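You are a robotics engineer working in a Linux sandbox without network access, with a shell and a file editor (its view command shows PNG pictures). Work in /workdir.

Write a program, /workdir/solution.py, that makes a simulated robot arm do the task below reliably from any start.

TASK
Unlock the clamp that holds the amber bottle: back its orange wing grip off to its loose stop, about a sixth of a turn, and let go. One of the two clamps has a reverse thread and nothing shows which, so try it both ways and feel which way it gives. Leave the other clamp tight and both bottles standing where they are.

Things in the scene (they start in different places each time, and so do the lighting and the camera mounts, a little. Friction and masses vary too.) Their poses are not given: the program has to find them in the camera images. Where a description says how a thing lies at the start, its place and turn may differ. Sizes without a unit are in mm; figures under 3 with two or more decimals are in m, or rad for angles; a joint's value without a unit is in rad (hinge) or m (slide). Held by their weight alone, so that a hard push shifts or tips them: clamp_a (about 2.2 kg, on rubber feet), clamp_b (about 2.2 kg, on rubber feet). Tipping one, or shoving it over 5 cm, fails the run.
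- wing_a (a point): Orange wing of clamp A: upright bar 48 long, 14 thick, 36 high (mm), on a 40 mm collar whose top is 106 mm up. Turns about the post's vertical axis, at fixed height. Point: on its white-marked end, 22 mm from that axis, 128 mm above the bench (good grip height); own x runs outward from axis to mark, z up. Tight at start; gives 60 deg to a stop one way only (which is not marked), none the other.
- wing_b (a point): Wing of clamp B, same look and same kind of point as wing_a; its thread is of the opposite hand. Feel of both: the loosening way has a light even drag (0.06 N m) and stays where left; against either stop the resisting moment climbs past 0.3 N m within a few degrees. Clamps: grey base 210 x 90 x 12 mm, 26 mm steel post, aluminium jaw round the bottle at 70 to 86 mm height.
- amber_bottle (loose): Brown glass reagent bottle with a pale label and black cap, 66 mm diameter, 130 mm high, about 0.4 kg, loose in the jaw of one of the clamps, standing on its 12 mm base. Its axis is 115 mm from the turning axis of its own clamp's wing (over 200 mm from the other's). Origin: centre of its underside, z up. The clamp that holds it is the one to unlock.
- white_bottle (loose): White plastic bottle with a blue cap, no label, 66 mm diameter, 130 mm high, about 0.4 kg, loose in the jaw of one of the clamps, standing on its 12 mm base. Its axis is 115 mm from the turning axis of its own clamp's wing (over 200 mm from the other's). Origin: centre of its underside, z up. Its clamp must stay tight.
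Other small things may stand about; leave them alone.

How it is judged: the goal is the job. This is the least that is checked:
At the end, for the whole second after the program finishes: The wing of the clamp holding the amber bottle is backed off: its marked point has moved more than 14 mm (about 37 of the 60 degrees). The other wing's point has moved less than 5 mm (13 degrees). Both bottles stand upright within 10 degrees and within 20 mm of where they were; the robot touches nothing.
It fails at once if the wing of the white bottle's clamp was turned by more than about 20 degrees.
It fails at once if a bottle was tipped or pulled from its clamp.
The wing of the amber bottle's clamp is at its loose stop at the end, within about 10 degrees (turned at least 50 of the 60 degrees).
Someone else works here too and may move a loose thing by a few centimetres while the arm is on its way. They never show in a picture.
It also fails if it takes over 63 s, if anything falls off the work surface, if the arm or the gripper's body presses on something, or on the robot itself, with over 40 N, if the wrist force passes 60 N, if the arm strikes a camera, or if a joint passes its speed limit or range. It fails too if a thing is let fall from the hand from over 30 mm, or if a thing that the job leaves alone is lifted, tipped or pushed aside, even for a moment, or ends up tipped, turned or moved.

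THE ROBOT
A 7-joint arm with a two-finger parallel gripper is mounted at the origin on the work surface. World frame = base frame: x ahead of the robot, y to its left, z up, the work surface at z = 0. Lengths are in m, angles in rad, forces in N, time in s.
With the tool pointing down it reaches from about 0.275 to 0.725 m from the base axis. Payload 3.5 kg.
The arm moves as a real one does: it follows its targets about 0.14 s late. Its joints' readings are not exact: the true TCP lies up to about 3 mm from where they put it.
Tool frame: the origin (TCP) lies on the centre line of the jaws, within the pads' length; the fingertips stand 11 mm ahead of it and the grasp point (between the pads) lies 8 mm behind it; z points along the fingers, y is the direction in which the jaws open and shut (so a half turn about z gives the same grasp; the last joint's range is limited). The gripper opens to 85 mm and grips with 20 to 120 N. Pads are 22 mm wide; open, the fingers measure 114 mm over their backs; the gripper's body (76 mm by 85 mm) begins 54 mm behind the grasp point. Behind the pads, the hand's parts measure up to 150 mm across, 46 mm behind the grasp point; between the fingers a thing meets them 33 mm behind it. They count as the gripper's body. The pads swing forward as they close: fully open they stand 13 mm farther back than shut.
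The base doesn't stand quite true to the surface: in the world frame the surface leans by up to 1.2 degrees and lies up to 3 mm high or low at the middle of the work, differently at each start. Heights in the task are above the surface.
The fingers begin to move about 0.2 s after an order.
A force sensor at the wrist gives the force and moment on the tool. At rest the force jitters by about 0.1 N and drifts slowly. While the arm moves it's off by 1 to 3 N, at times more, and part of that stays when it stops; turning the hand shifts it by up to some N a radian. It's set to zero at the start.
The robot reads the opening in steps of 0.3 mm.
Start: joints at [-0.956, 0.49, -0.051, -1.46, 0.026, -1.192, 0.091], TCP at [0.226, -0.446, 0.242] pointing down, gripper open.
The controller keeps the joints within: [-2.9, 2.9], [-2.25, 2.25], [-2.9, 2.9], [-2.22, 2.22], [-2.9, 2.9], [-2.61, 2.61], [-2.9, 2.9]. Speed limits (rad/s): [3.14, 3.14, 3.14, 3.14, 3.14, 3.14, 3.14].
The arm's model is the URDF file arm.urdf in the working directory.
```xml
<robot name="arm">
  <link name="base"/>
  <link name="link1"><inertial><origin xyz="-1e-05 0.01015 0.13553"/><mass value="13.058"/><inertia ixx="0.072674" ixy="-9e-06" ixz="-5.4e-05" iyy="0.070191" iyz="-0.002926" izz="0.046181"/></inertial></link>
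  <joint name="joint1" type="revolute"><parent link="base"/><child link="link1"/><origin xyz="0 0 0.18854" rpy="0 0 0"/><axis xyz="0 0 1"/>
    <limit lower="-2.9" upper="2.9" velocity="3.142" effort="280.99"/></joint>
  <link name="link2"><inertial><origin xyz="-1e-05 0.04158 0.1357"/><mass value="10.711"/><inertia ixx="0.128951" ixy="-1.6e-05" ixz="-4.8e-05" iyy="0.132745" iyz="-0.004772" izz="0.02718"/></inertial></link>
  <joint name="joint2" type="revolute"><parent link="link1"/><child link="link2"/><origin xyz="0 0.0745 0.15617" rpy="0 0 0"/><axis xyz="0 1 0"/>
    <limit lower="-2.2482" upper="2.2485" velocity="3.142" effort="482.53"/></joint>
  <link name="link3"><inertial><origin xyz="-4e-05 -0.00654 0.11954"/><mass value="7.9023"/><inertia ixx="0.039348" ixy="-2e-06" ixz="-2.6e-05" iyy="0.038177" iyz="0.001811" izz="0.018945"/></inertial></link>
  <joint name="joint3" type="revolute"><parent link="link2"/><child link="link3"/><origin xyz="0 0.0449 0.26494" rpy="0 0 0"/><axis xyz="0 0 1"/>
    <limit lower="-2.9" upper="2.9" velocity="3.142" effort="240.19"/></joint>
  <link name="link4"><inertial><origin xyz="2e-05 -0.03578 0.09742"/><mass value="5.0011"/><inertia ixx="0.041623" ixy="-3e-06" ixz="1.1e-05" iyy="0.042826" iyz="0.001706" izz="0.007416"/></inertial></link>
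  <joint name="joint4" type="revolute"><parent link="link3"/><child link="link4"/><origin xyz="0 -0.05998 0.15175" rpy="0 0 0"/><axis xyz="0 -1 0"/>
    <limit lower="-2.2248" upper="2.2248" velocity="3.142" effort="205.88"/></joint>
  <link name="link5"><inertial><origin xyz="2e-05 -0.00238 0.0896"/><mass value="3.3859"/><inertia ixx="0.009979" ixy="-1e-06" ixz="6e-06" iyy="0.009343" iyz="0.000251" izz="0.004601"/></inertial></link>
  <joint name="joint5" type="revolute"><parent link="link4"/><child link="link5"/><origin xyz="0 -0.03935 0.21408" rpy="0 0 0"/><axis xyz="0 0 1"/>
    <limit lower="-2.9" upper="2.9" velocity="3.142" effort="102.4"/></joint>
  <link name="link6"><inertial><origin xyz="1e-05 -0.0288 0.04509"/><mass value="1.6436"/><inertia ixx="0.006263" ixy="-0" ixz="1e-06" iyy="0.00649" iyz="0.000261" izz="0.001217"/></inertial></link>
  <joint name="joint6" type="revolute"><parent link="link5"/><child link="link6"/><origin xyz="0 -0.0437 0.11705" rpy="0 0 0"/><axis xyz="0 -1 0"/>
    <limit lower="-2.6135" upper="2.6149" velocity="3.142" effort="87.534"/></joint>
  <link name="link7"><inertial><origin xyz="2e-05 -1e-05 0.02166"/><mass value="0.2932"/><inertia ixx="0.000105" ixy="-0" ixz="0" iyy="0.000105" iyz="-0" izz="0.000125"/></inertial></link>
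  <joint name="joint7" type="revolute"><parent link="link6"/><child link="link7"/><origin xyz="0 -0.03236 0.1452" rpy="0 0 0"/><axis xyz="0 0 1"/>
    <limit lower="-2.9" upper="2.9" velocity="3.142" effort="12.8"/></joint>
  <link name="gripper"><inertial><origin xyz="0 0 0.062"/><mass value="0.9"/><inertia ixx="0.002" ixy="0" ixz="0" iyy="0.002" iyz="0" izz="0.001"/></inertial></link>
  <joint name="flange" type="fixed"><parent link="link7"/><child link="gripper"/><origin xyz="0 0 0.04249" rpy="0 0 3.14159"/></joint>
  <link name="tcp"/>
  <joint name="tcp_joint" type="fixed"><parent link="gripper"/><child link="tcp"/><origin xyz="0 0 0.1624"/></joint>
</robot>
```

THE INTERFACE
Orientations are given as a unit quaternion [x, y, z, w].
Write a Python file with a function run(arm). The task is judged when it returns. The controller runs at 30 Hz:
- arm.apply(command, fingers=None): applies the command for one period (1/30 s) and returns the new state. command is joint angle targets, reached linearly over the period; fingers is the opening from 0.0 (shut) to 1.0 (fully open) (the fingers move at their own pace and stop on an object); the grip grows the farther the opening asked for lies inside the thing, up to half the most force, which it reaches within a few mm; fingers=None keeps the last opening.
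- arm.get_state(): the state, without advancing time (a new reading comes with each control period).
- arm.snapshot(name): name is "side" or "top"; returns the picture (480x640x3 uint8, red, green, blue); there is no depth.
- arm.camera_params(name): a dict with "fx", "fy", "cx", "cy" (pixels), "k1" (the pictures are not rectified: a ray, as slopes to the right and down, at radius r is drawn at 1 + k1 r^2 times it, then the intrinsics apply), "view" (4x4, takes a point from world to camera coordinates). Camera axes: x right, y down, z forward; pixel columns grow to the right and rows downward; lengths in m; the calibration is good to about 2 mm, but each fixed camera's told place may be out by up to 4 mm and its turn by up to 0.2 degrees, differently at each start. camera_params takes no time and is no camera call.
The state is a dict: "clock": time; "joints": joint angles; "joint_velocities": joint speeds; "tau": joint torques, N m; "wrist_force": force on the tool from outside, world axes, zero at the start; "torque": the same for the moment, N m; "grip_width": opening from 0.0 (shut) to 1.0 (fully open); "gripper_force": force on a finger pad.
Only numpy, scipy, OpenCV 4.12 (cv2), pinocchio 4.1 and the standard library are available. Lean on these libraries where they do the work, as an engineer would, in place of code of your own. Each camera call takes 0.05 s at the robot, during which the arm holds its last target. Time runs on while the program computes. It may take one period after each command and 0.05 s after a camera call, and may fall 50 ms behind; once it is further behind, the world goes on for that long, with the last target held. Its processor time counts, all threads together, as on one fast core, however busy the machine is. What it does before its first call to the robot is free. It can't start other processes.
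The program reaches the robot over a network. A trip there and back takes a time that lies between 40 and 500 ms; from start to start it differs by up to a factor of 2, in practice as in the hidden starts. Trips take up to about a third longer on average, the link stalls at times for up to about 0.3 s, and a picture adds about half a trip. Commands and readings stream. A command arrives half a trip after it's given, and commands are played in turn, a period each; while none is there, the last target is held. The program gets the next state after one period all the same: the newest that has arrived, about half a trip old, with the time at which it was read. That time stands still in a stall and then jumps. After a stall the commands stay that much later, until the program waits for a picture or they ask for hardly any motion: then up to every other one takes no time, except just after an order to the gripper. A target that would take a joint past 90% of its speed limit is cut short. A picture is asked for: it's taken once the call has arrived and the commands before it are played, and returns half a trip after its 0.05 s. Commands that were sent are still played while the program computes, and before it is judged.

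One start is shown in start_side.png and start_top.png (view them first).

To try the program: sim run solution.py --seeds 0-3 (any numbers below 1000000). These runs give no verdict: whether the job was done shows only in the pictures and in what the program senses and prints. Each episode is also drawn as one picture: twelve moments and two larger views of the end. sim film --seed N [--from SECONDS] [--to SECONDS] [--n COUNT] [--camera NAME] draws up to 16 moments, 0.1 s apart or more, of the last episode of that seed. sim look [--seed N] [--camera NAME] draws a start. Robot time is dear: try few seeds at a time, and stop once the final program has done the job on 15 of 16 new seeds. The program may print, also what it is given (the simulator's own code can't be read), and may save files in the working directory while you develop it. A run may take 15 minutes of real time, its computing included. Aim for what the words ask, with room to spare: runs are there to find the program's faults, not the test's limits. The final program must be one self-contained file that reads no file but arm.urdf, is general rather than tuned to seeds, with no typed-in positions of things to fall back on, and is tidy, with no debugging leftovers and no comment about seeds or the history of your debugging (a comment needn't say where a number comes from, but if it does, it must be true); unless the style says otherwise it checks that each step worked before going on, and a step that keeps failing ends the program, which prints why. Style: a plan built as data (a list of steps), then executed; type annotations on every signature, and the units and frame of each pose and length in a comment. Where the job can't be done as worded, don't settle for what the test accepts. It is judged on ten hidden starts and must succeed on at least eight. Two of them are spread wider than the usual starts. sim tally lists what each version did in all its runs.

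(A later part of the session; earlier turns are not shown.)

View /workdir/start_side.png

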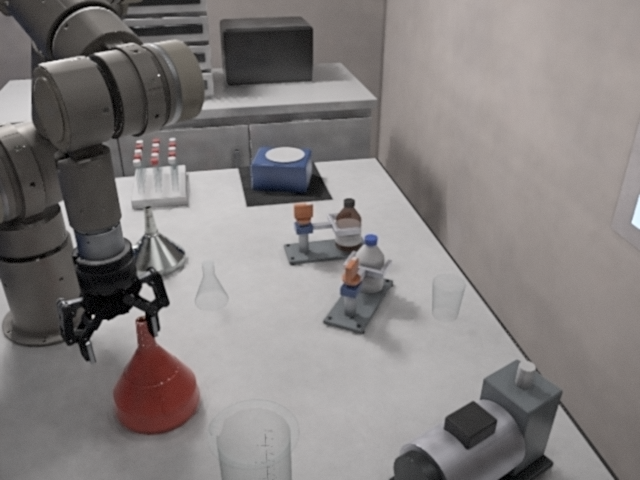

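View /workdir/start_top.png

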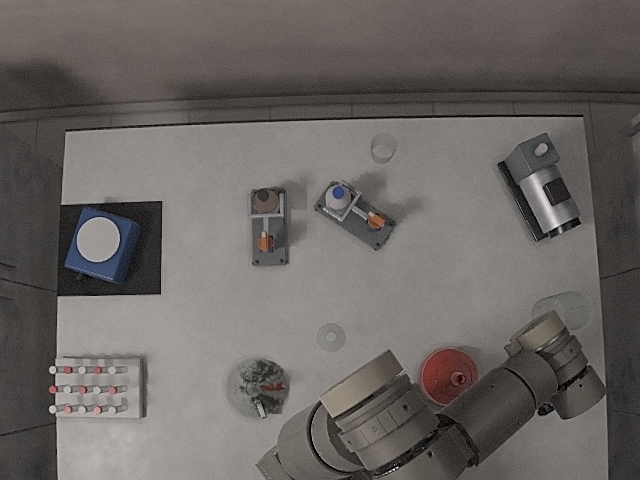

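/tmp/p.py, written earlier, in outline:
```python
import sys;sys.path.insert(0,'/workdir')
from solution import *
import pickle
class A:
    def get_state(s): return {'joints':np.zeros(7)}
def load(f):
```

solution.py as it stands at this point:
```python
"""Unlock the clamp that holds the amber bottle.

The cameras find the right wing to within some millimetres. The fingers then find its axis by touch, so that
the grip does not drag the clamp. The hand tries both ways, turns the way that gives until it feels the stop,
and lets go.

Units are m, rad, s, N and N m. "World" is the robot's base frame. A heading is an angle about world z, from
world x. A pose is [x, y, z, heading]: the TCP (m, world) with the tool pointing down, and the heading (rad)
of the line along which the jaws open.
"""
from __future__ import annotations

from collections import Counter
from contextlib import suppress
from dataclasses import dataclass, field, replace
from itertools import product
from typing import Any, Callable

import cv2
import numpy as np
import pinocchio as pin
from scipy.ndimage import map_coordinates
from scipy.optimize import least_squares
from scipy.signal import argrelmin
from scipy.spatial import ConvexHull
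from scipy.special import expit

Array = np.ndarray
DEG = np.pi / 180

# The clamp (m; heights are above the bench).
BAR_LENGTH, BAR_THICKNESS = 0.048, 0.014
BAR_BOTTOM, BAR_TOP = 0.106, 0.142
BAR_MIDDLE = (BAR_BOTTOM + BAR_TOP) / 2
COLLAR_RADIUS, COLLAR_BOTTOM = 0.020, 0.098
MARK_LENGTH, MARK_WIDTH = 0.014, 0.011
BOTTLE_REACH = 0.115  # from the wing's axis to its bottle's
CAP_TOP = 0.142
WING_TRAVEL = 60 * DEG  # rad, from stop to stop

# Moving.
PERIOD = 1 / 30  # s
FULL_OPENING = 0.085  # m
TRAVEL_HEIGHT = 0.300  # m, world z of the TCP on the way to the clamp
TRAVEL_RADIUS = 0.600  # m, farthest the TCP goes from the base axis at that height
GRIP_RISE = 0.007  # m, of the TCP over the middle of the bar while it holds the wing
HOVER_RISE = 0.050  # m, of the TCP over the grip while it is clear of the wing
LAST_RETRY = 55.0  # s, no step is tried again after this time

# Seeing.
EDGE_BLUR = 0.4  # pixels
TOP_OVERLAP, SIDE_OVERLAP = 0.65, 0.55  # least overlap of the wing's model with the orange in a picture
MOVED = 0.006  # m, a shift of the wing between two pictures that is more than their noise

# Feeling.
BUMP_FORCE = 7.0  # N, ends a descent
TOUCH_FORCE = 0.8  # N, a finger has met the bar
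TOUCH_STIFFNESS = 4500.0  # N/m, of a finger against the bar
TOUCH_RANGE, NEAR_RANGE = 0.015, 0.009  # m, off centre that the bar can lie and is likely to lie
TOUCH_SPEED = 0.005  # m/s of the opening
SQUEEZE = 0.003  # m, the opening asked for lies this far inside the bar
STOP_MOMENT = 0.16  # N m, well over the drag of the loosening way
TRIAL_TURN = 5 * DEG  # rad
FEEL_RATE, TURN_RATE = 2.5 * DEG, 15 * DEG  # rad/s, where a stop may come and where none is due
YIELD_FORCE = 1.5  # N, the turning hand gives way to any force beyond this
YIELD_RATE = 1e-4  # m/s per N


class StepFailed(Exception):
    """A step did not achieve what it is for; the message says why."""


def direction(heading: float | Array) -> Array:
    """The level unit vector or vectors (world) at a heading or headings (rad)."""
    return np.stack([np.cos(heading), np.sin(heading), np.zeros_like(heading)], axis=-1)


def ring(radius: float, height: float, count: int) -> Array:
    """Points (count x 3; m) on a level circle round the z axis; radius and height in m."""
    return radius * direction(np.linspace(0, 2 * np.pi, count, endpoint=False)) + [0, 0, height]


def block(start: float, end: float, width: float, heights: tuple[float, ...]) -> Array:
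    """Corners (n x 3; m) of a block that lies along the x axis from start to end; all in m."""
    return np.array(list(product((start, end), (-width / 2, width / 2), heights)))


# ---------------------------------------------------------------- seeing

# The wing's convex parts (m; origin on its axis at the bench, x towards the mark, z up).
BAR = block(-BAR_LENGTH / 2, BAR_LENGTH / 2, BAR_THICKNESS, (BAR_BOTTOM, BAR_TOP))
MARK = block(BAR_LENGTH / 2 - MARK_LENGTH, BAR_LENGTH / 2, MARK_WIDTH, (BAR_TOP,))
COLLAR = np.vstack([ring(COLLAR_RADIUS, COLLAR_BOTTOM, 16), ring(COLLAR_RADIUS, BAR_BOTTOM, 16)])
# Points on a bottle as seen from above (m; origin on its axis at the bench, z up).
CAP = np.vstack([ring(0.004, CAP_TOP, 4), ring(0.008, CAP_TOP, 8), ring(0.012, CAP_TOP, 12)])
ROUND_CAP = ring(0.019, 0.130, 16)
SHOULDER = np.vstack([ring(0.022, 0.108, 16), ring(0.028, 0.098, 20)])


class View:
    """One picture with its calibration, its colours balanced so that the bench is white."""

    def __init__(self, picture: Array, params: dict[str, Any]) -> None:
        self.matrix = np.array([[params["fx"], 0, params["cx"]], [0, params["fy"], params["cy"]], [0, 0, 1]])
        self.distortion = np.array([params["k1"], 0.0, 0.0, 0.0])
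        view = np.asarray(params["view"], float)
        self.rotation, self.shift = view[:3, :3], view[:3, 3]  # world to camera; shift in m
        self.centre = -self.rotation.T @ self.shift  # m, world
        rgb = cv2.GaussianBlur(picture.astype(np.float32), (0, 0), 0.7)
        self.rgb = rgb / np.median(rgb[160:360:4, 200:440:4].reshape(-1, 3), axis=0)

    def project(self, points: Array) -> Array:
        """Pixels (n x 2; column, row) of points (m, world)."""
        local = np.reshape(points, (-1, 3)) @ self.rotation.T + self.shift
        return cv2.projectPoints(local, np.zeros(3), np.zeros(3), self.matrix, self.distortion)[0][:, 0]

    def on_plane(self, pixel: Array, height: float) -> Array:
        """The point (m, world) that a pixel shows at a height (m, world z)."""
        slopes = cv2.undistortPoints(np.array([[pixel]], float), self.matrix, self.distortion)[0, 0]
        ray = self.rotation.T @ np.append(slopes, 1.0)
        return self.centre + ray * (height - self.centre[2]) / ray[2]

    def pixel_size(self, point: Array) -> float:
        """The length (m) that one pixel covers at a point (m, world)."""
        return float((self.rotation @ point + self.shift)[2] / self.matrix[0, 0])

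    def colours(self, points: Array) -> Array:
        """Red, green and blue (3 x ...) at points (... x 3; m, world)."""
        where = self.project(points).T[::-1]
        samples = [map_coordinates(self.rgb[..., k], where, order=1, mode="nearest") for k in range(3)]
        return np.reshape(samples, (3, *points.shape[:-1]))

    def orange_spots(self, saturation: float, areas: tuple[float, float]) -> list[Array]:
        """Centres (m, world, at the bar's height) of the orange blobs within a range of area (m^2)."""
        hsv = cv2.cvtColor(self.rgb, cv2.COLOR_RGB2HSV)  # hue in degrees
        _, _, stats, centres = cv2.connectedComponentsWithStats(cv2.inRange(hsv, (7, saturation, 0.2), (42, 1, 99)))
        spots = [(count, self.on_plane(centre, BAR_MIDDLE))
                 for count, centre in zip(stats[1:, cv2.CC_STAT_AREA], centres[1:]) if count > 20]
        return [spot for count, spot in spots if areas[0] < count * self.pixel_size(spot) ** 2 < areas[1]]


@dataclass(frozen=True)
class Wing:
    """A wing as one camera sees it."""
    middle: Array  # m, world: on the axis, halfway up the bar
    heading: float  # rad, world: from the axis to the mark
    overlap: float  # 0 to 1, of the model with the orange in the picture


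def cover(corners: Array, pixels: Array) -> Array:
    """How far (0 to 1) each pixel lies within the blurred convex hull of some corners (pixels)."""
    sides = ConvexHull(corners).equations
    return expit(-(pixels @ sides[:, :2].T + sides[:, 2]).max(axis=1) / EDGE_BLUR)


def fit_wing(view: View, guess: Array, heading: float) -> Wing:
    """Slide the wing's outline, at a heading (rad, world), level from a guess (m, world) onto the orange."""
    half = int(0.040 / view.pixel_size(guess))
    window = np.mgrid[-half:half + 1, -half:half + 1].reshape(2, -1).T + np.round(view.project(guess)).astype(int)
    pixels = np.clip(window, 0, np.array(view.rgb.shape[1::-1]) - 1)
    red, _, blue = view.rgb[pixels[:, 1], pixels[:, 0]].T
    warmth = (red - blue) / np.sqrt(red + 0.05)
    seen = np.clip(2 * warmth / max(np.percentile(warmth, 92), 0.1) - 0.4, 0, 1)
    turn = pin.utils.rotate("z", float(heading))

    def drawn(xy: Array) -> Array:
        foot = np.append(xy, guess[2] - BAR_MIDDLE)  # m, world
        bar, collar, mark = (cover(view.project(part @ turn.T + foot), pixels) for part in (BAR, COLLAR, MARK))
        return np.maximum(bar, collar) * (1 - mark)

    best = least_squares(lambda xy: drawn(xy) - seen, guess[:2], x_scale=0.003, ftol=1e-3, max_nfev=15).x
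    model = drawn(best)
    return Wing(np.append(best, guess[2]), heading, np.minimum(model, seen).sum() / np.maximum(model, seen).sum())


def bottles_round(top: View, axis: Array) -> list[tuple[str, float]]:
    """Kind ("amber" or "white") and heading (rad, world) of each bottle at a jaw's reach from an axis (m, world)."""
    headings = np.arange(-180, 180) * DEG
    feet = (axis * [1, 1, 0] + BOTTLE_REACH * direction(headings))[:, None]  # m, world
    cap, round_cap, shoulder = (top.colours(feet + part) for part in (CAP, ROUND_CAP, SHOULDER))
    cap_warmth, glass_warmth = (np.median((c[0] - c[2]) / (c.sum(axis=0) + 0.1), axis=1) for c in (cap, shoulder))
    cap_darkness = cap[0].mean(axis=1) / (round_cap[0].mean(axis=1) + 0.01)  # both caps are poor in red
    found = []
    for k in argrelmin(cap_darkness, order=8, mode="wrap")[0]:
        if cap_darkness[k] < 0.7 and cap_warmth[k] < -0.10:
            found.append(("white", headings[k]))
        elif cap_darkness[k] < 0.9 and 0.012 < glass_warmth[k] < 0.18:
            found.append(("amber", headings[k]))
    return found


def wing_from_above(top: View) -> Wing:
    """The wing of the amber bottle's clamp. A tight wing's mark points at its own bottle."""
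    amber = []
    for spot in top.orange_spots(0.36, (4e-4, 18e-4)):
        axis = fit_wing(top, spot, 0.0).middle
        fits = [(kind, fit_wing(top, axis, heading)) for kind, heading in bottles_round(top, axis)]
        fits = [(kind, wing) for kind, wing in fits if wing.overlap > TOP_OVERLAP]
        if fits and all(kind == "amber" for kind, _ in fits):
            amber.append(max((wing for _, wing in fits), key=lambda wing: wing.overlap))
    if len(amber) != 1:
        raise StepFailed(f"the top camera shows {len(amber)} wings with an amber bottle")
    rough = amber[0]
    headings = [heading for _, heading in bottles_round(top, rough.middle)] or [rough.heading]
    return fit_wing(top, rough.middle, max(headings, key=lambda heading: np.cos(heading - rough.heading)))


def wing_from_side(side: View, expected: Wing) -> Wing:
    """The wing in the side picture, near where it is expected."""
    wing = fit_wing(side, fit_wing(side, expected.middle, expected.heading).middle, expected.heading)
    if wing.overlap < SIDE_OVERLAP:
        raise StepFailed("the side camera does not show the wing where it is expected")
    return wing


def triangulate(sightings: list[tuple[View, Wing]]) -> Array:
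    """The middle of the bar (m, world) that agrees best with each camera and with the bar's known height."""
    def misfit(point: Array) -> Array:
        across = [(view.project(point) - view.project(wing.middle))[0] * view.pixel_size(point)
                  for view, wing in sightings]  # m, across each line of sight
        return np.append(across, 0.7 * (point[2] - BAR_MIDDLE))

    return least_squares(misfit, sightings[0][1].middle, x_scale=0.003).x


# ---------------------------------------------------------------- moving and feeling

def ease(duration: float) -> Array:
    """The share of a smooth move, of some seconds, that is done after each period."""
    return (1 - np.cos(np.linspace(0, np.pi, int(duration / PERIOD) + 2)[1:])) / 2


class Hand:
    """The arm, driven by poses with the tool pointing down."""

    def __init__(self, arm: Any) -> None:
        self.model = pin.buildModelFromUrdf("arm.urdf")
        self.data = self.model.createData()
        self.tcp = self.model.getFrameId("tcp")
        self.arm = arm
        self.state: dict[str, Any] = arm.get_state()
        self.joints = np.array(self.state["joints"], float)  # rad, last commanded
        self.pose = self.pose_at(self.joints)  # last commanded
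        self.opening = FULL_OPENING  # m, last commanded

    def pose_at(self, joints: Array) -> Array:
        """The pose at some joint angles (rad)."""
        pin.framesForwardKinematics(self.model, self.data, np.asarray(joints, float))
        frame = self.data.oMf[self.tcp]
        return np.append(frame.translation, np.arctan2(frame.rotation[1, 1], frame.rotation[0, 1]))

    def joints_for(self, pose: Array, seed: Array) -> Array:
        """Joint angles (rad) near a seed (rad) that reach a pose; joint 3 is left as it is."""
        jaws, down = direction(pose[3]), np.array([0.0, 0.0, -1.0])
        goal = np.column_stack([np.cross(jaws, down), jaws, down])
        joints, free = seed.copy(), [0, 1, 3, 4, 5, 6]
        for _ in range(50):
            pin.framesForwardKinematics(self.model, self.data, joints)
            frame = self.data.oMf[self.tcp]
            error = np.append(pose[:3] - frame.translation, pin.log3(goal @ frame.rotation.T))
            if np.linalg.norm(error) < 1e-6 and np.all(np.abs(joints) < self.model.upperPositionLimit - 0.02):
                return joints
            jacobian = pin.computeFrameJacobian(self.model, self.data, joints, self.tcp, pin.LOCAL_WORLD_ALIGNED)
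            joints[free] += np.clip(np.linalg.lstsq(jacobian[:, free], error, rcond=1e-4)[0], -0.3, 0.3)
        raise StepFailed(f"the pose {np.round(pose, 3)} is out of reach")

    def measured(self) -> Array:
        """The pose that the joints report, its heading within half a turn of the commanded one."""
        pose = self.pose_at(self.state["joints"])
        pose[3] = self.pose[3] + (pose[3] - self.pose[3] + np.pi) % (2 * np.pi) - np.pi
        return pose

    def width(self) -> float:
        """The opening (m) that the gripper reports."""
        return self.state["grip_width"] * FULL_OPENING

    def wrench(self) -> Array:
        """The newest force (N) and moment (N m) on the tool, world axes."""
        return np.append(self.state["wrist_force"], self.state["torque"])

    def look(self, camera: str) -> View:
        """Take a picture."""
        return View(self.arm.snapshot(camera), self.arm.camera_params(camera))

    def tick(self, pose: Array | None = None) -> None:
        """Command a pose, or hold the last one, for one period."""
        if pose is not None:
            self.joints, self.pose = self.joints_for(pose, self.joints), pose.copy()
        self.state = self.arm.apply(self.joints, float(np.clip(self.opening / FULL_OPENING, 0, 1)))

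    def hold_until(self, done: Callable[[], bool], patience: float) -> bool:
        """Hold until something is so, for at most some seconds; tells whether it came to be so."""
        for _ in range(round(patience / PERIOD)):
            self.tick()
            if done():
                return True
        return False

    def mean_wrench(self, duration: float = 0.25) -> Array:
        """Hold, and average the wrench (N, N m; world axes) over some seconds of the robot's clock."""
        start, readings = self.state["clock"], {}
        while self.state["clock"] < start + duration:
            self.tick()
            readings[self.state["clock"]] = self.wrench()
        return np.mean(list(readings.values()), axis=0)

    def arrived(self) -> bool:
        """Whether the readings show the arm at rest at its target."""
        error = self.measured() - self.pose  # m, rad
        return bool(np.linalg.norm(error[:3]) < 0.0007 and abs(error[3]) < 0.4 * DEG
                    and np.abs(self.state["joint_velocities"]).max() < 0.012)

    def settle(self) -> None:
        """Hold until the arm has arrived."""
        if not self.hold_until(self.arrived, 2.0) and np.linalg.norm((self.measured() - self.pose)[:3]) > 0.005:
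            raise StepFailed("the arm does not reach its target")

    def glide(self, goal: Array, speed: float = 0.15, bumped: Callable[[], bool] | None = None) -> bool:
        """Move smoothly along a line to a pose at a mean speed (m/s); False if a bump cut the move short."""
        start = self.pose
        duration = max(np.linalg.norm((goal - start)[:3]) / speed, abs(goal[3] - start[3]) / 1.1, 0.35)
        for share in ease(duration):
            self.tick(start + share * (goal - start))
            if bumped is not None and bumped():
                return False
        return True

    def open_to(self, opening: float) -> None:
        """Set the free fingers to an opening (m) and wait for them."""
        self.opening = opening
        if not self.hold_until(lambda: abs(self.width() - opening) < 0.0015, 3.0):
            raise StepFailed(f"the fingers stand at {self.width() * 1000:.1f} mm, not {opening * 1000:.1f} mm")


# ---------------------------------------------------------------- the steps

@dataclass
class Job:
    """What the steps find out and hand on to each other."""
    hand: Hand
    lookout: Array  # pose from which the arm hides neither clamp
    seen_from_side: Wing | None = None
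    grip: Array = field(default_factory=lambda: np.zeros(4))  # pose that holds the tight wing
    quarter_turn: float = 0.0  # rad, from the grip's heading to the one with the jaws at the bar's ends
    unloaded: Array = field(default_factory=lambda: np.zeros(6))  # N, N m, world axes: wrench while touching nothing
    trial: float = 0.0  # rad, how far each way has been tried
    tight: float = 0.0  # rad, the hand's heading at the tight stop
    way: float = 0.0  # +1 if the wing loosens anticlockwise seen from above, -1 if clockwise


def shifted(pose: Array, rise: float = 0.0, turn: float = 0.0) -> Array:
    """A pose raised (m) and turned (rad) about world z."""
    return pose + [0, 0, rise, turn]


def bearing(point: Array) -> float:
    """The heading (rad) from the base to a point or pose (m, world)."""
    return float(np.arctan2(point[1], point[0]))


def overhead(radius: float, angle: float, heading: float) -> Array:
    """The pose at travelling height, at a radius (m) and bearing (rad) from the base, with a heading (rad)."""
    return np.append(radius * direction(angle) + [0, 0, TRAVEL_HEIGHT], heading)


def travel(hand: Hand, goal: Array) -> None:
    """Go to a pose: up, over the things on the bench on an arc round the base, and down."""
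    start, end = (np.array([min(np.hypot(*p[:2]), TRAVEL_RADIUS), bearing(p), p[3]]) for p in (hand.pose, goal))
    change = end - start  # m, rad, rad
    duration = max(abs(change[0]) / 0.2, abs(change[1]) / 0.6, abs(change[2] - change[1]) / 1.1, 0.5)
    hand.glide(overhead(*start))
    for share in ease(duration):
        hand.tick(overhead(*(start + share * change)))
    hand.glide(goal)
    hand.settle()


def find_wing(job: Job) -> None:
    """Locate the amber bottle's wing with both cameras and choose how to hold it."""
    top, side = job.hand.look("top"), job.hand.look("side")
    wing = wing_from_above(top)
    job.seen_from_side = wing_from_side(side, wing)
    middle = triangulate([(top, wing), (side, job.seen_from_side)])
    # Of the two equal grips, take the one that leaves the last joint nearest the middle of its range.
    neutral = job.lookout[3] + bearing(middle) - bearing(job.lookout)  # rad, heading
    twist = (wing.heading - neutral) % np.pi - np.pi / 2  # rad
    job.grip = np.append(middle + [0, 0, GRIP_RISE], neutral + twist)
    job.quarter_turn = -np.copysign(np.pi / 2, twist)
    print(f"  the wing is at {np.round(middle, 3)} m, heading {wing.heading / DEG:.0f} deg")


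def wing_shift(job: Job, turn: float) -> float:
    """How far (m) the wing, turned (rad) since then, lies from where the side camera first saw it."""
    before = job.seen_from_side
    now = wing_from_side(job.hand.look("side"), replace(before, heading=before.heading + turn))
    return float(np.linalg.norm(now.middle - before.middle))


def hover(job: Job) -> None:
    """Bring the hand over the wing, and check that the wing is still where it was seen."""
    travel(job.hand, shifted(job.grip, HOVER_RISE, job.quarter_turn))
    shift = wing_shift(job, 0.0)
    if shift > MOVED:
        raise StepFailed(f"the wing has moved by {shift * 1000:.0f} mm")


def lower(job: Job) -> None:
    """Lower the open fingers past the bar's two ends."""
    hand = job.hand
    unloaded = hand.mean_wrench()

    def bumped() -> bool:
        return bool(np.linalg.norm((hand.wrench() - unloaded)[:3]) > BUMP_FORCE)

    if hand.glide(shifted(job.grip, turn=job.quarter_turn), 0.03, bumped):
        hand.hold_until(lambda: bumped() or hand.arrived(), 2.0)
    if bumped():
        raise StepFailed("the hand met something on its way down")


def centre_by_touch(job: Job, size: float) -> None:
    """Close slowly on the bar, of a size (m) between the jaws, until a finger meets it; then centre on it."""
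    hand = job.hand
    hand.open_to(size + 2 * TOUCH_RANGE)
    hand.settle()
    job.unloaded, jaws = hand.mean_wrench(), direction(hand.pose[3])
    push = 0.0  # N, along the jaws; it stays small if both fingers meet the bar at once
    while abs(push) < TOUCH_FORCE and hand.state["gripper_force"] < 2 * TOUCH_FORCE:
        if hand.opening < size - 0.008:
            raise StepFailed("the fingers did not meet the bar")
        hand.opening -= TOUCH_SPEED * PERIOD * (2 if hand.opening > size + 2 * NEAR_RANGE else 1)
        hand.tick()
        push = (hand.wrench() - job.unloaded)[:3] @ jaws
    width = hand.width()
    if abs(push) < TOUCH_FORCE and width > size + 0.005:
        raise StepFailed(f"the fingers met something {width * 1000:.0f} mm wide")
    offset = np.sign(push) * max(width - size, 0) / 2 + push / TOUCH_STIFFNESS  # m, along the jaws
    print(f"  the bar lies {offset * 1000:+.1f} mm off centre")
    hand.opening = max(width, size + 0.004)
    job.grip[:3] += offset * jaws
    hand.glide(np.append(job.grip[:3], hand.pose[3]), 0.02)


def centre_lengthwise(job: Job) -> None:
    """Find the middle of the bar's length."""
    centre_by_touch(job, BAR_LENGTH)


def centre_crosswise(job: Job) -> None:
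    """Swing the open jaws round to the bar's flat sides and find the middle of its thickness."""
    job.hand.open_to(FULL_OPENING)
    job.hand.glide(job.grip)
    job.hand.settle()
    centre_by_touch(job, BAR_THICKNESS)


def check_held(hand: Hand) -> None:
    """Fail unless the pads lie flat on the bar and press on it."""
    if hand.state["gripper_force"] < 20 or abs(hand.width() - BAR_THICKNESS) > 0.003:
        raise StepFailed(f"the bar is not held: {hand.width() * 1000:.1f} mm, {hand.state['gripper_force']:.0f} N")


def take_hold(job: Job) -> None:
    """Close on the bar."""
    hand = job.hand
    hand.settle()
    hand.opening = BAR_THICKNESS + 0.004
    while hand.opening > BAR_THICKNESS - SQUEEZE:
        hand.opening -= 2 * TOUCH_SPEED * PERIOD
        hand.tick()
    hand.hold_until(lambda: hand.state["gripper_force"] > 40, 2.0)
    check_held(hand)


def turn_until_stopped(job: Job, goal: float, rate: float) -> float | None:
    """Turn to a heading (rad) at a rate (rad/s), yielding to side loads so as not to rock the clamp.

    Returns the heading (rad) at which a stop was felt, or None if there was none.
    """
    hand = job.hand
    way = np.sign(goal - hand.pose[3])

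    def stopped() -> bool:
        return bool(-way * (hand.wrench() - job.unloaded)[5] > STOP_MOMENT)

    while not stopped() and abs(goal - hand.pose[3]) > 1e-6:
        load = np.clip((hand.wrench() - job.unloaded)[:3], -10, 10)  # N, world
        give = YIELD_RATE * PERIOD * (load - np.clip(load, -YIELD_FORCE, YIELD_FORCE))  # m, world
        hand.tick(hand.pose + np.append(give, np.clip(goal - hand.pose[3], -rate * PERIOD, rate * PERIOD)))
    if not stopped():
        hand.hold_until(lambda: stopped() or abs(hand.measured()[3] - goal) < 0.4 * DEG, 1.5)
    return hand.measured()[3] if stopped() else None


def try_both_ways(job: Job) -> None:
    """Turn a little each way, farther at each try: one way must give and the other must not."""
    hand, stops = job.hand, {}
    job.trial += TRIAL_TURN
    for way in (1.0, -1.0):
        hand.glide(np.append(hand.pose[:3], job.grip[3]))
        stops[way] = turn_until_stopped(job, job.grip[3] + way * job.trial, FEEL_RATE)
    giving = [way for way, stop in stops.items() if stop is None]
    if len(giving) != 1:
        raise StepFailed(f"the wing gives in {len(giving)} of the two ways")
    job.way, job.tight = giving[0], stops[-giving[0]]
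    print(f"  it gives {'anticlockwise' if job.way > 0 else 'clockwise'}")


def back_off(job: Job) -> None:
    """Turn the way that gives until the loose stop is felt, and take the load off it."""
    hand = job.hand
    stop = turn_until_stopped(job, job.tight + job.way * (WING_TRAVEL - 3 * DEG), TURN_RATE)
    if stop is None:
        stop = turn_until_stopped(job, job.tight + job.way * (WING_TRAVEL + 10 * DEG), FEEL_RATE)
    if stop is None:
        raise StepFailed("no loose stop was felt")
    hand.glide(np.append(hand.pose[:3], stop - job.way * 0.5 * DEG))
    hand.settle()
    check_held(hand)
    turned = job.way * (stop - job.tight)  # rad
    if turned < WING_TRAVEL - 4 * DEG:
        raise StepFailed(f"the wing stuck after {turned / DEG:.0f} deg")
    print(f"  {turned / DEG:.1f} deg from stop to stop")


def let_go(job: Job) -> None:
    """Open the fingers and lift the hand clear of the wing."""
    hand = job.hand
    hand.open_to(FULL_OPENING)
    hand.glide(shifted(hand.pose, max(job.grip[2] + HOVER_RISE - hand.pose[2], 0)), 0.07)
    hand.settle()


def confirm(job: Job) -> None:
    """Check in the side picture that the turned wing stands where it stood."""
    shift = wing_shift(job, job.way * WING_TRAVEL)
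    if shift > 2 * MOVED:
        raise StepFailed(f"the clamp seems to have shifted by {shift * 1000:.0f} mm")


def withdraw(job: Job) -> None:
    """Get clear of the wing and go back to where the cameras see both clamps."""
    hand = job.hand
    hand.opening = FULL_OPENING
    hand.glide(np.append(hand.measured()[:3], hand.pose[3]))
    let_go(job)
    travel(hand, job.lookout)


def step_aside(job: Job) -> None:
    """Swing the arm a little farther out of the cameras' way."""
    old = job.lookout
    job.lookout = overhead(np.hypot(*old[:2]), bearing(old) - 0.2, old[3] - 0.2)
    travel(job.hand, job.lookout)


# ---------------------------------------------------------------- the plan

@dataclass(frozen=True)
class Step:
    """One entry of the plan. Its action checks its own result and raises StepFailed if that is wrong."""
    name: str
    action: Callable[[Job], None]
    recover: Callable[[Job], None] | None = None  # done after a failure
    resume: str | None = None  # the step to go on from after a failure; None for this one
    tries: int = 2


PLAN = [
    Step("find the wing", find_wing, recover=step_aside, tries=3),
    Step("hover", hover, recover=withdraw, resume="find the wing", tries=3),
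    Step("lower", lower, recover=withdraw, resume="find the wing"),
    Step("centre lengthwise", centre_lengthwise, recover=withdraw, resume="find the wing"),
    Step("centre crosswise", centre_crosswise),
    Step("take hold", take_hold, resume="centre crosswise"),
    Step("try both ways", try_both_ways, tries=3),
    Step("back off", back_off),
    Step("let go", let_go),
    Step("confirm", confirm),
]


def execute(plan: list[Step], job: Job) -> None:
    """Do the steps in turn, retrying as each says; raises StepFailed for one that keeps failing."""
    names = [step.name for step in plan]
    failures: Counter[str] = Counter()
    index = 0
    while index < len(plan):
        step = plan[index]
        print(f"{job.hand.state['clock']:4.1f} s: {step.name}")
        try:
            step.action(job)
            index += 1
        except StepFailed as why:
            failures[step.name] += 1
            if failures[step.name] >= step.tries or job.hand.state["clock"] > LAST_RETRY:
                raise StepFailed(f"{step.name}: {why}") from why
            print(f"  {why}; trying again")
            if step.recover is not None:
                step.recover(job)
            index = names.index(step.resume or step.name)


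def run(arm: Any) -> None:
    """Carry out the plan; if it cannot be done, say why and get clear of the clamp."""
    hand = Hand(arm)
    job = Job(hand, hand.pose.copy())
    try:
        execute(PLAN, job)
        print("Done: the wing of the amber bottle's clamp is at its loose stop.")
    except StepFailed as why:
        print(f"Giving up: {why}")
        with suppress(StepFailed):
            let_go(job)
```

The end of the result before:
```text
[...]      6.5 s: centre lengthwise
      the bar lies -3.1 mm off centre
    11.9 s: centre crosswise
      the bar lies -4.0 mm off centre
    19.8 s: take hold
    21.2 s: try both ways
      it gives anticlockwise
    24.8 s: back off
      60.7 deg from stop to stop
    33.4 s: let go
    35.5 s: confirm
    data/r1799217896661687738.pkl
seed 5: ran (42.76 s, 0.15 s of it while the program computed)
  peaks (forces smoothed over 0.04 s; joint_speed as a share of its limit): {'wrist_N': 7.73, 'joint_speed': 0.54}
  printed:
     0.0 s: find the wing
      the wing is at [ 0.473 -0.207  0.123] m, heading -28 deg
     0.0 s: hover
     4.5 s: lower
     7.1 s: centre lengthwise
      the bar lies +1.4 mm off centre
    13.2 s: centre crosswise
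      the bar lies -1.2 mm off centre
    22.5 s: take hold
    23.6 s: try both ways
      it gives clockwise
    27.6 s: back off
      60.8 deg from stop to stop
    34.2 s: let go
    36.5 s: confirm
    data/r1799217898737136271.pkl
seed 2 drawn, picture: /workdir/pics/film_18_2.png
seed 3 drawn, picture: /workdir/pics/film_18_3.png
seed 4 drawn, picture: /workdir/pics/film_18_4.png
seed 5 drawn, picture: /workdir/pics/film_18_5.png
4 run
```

```bash
cd /workdir; python /tmp/p.py data/r1799217893392802642.pkl data/r1799217890084198854.pkl; cat > /tmp/e.py <<'E'
import sys;sys.path.insert(0,'/tmp')
from p import *
import glob
R=[]
for f in sorted(glob.glob('data/r*.pkl')):
    L,P=pickle.load(open(f,'rb'));a=P[0];b=P[-2]
    T=View(*a[1:]);w=wing_from_above(T);x,y=T.project(w.middle+direction(w.heading)*.05)[0].astype(int)
    c=lambda im:cv2.resize(im[y-50:y+50,x-50:x+50],None,fx=4,fy=4,interpolation=cv2.INTER_CUBIC)
    R.append(np.vstack([c(a[1]),c(b[1]),cv2.absdiff(c(a[1]),c(b[1]))*2]))
cv2.imwrite('/tmp/a.png',np.hstack(R)[...,::-1])
E
python /tmp/e.py
```

View /tmp/p0.png

View /tmp/p1.png

View /tmp/a.png

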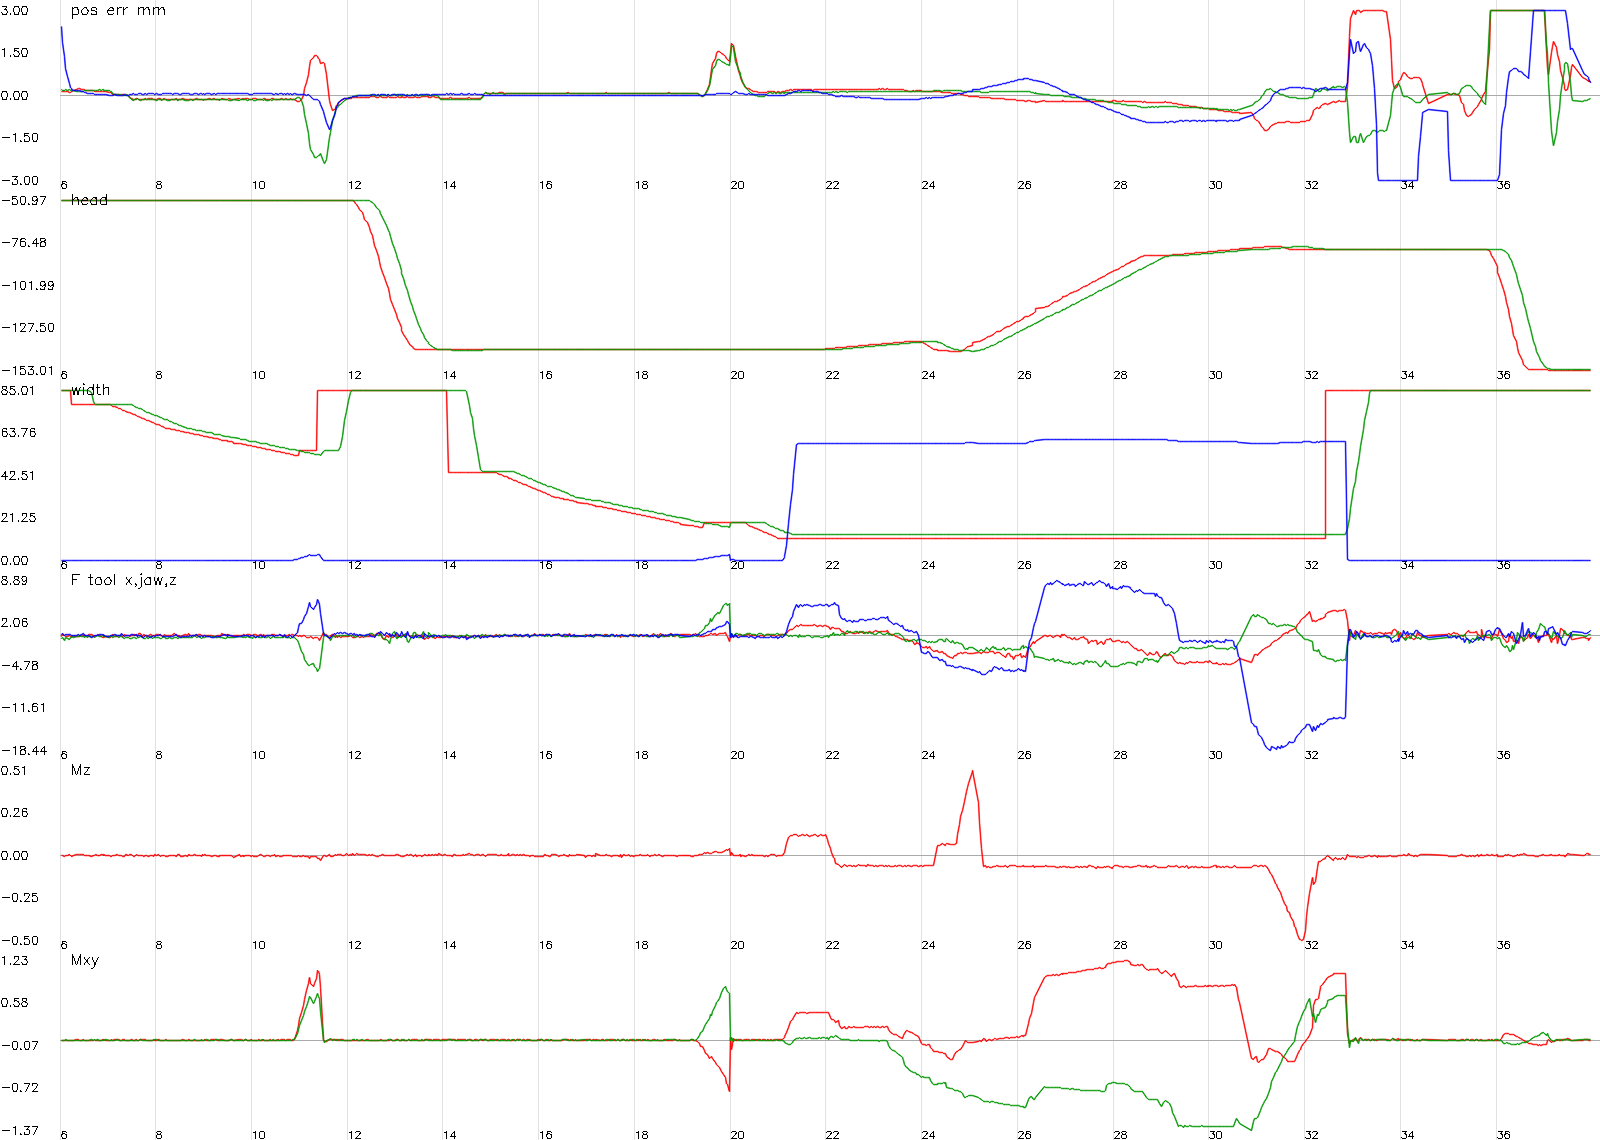

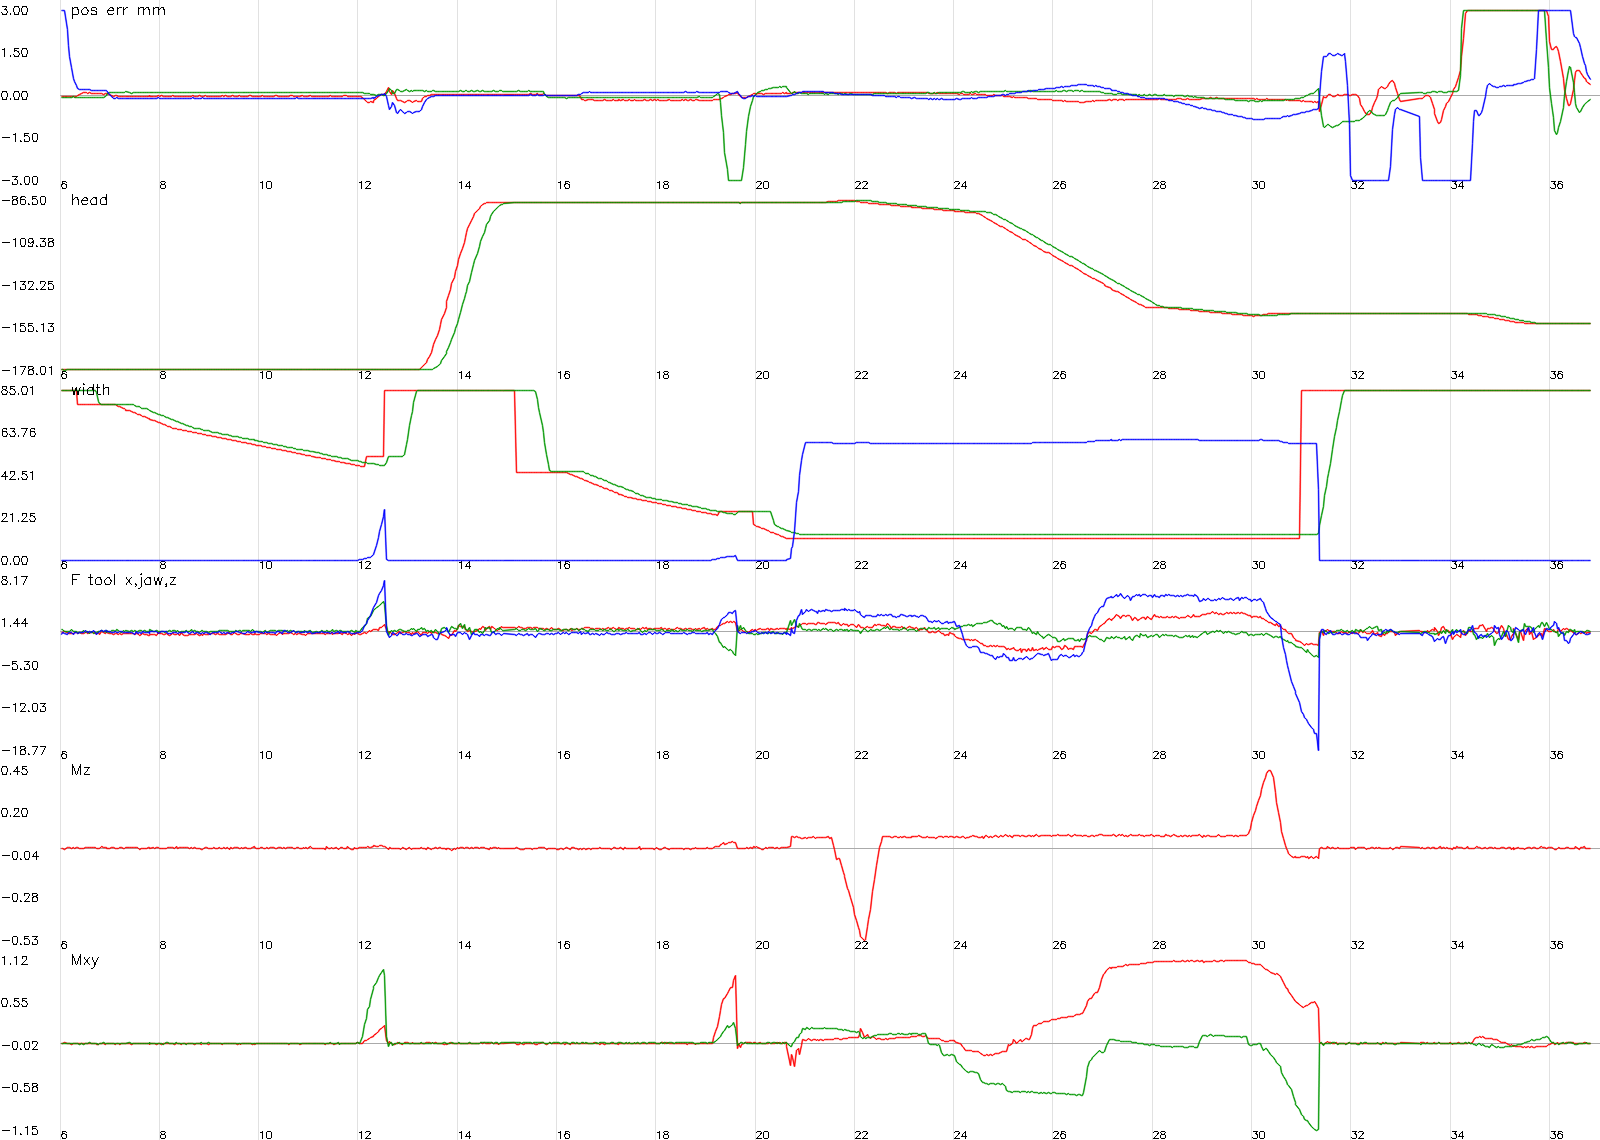

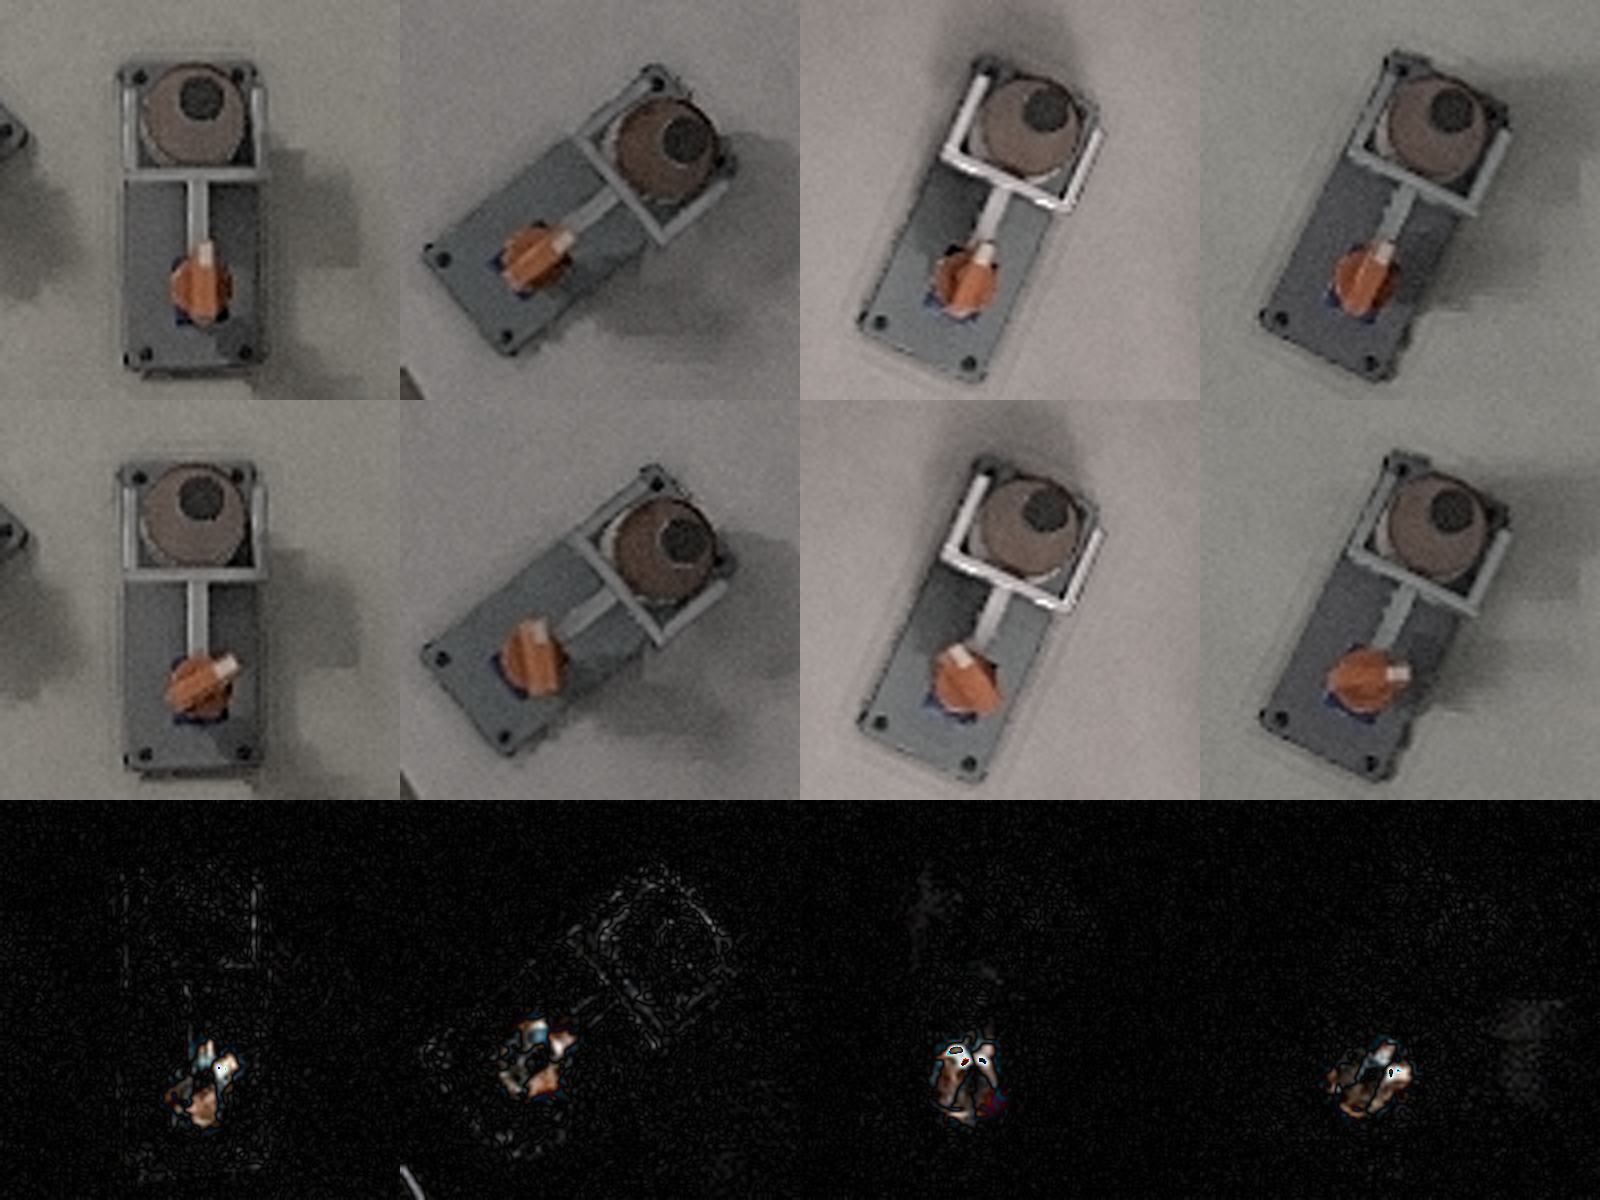

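```bash
cd /workdir; python - <<'E'
s=open('solution.py').read()
def rep(a,b):
    global s
    assert s.count(a)==1,a
    s=s.replace(a,b)
rep('''YIELD_FORCE = 1.5  # N, the turning hand gives way to any force beyond this
YIELD_RATE = 1e-4  # m/s per N
''','')
rep('''    """Turn to a heading (rad) at a rate (rad/s), yielding to side loads so as not to rock the clamp.

    Returns the heading (rad) at which a stop was felt, or None if there was none.
    """''','''    """Turn to a heading (rad) at a rate (rad/s). Returns the heading (rad) where a stop was felt, if one was."""''')
rep('''        load = np.clip((hand.wrench() - job.unloaded)[:3], -10, 10)  # N, world
        give = YIELD_RATE * PERIOD * (load - np.clip(load, -YIELD_FORCE, YIELD_FORCE))  # m, world
        hand.tick(hand.pose + np.append(give, np.clip(goal - hand.pose[3], -rate * PERIOD, rate * PERIOD)))
''','''        hand.tick(shifted(hand.pose, turn=np.clip(goal - hand.pose[3], -rate * PERIOD, rate * PERIOD)))
''')
rep("hand.glide(np.append(hand.pose[:3], job.grip[3]))","hand.glide(job.grip)")
open('solution.py','w').write(s)
E
mv data/r* old; cat solution.py wrap.txt > dev.py; sim run dev.py --seeds 2,3,12,13 | grep -v ' s: '
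```

```bash
cd /workdir; cat > /tmp/s.py <<'E'
import sys;sys.path.insert(0,'/workdir')
import solution as S
from solution import *
import glob,pickle
# offline stress: exposure, saturation, tint, noise, blur
rng=np.random.default_rng(0);bad=0;E=[];ov=[]
def aug(im):
    x=im.astype('f4');g=x.mean(2,keepdims=True)
    x=(g+(x-g)*rng.uniform(.75,1.25))*rng.uniform(.55,1.35)*rng.uniform(.92,1.08,3)
    x=255*(np.clip(x,0,255)/255)**rng.uniform(.85,1.2)
    return np.clip(x+rng.normal(0,rng.uniform(0,4),x.shape),0,255).astype('u1')
for f in sorted(glob.glob('data/c*.pkl')):
    d=pickle.load(open(f,'rb'))
    w0=wing_from_above(View(d['top'],d['top_p']));s0=wing_from_side(View(d['side'],d['side_p']),w0)
    for k in range(12):
        try:
            w=wing_from_above(View(aug(d['top']),d['top_p']));s=wing_from_side(View(aug(d['side']),d['side_p']),w)
            E.append([np.linalg.norm(w.middle-w0.middle)*1e3,abs(w.heading-w0.heading)/DEG,np.linalg.norm(s.middle-s0.middle)*1e3]);ov.append([w.overlap,s.overlap])
        except StepFailed as e: bad+=1;print(f,e)
print(bad,np.max(E,0),np.min(ov,0))
E
python /tmp/s.py; sim look --seed 500; ls pics
```

```text
seed 2: ran (40.03 s, 0.12 s of it while the program computed)
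  peaks (forces smoothed over 0.04 s; joint_speed as a share of its limit): {'wrist_N': 7.15, 'joint_speed': 0.54}
  printed:
      the wing is at [ 0.394 -0.244  0.123] m, heading -51 deg
      the bar lies -3.5 mm off centre
      the bar lies +2.6 mm off centre
      it gives anticlockwise
      60.7 deg from stop to stop
    data/r1799218033013114031.pkl
seed 3: ran (38.77 s, 0.17 s of it while the program computed)
  peaks (forces smoothed over 0.04 s; joint_speed as a share of its limit): {'wrist_N': 8.9, 'joint_speed': 0.54}
  printed:
      the wing is at [ 0.511 -0.099  0.121] m, heading 2 deg
      the bar lies +0.5 mm off centre
      the bar lies -5.4 mm off centre
      it gives clockwise
      60.8 deg from stop to stop
    data/r1799218028479971443.pkl
seed 12: ran (41.62 s, 0.25 s of it while the program computed)
  peaks (forces smoothed over 0.04 s; joint_speed as a share of its limit): {'wrist_N': 5.83, 'joint_speed': 0.54}
  printed:
      the wing is at [ 0.435 -0.157  0.125] m, heading -6 deg
      the bar lies -3.1 mm off centre
      the bar lies +0.8 mm off centre
      it gives clockwise
      61.0 deg from stop to stop
    data/r1799218049060801804.pkl
seed 13: ran (41.71 s, 0.28 s of it while the program computed)
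  peaks (forces smoothed over 0.04 s; joint_speed as a share of its limit): {'wrist_N': 7.13, 'joint_speed': 0.54}
  printed:
      the wing is at [ 0.484 -0.264  0.125] m, heading -12 deg
      the bar lies -0.5 mm off centre
      the bar lies -0.5 mm off centre
      it gives clockwise
      60.8 deg from stop to stop
    data/r1799218050385245230.pkl
seed 2 drawn, picture: /workdir/pics/film_22_2.png
seed 3 drawn, picture: /workdir/pics/film_22_3.png
seed 12 drawn, picture: /workdir/pics/film_22_12.png
seed 13 drawn, picture: /workdir/pics/film_22_13.png
4 run
```

```text
data/c1799217074367672336.pkl the top camera shows 0 wings with an amber bottle
1 [0.71164229 1.         2.29687418] [0.82915964 0.80261681]
picture: /workdir/pics/look_1.png
film_14_0.png
film_14_1.png
film_18_2.png
film_18_3.png
film_18_4.png
film_18_5.png
film_22_12.png
film_22_13.png
film_22_2.png
film_22_3.png
look_1.png
```

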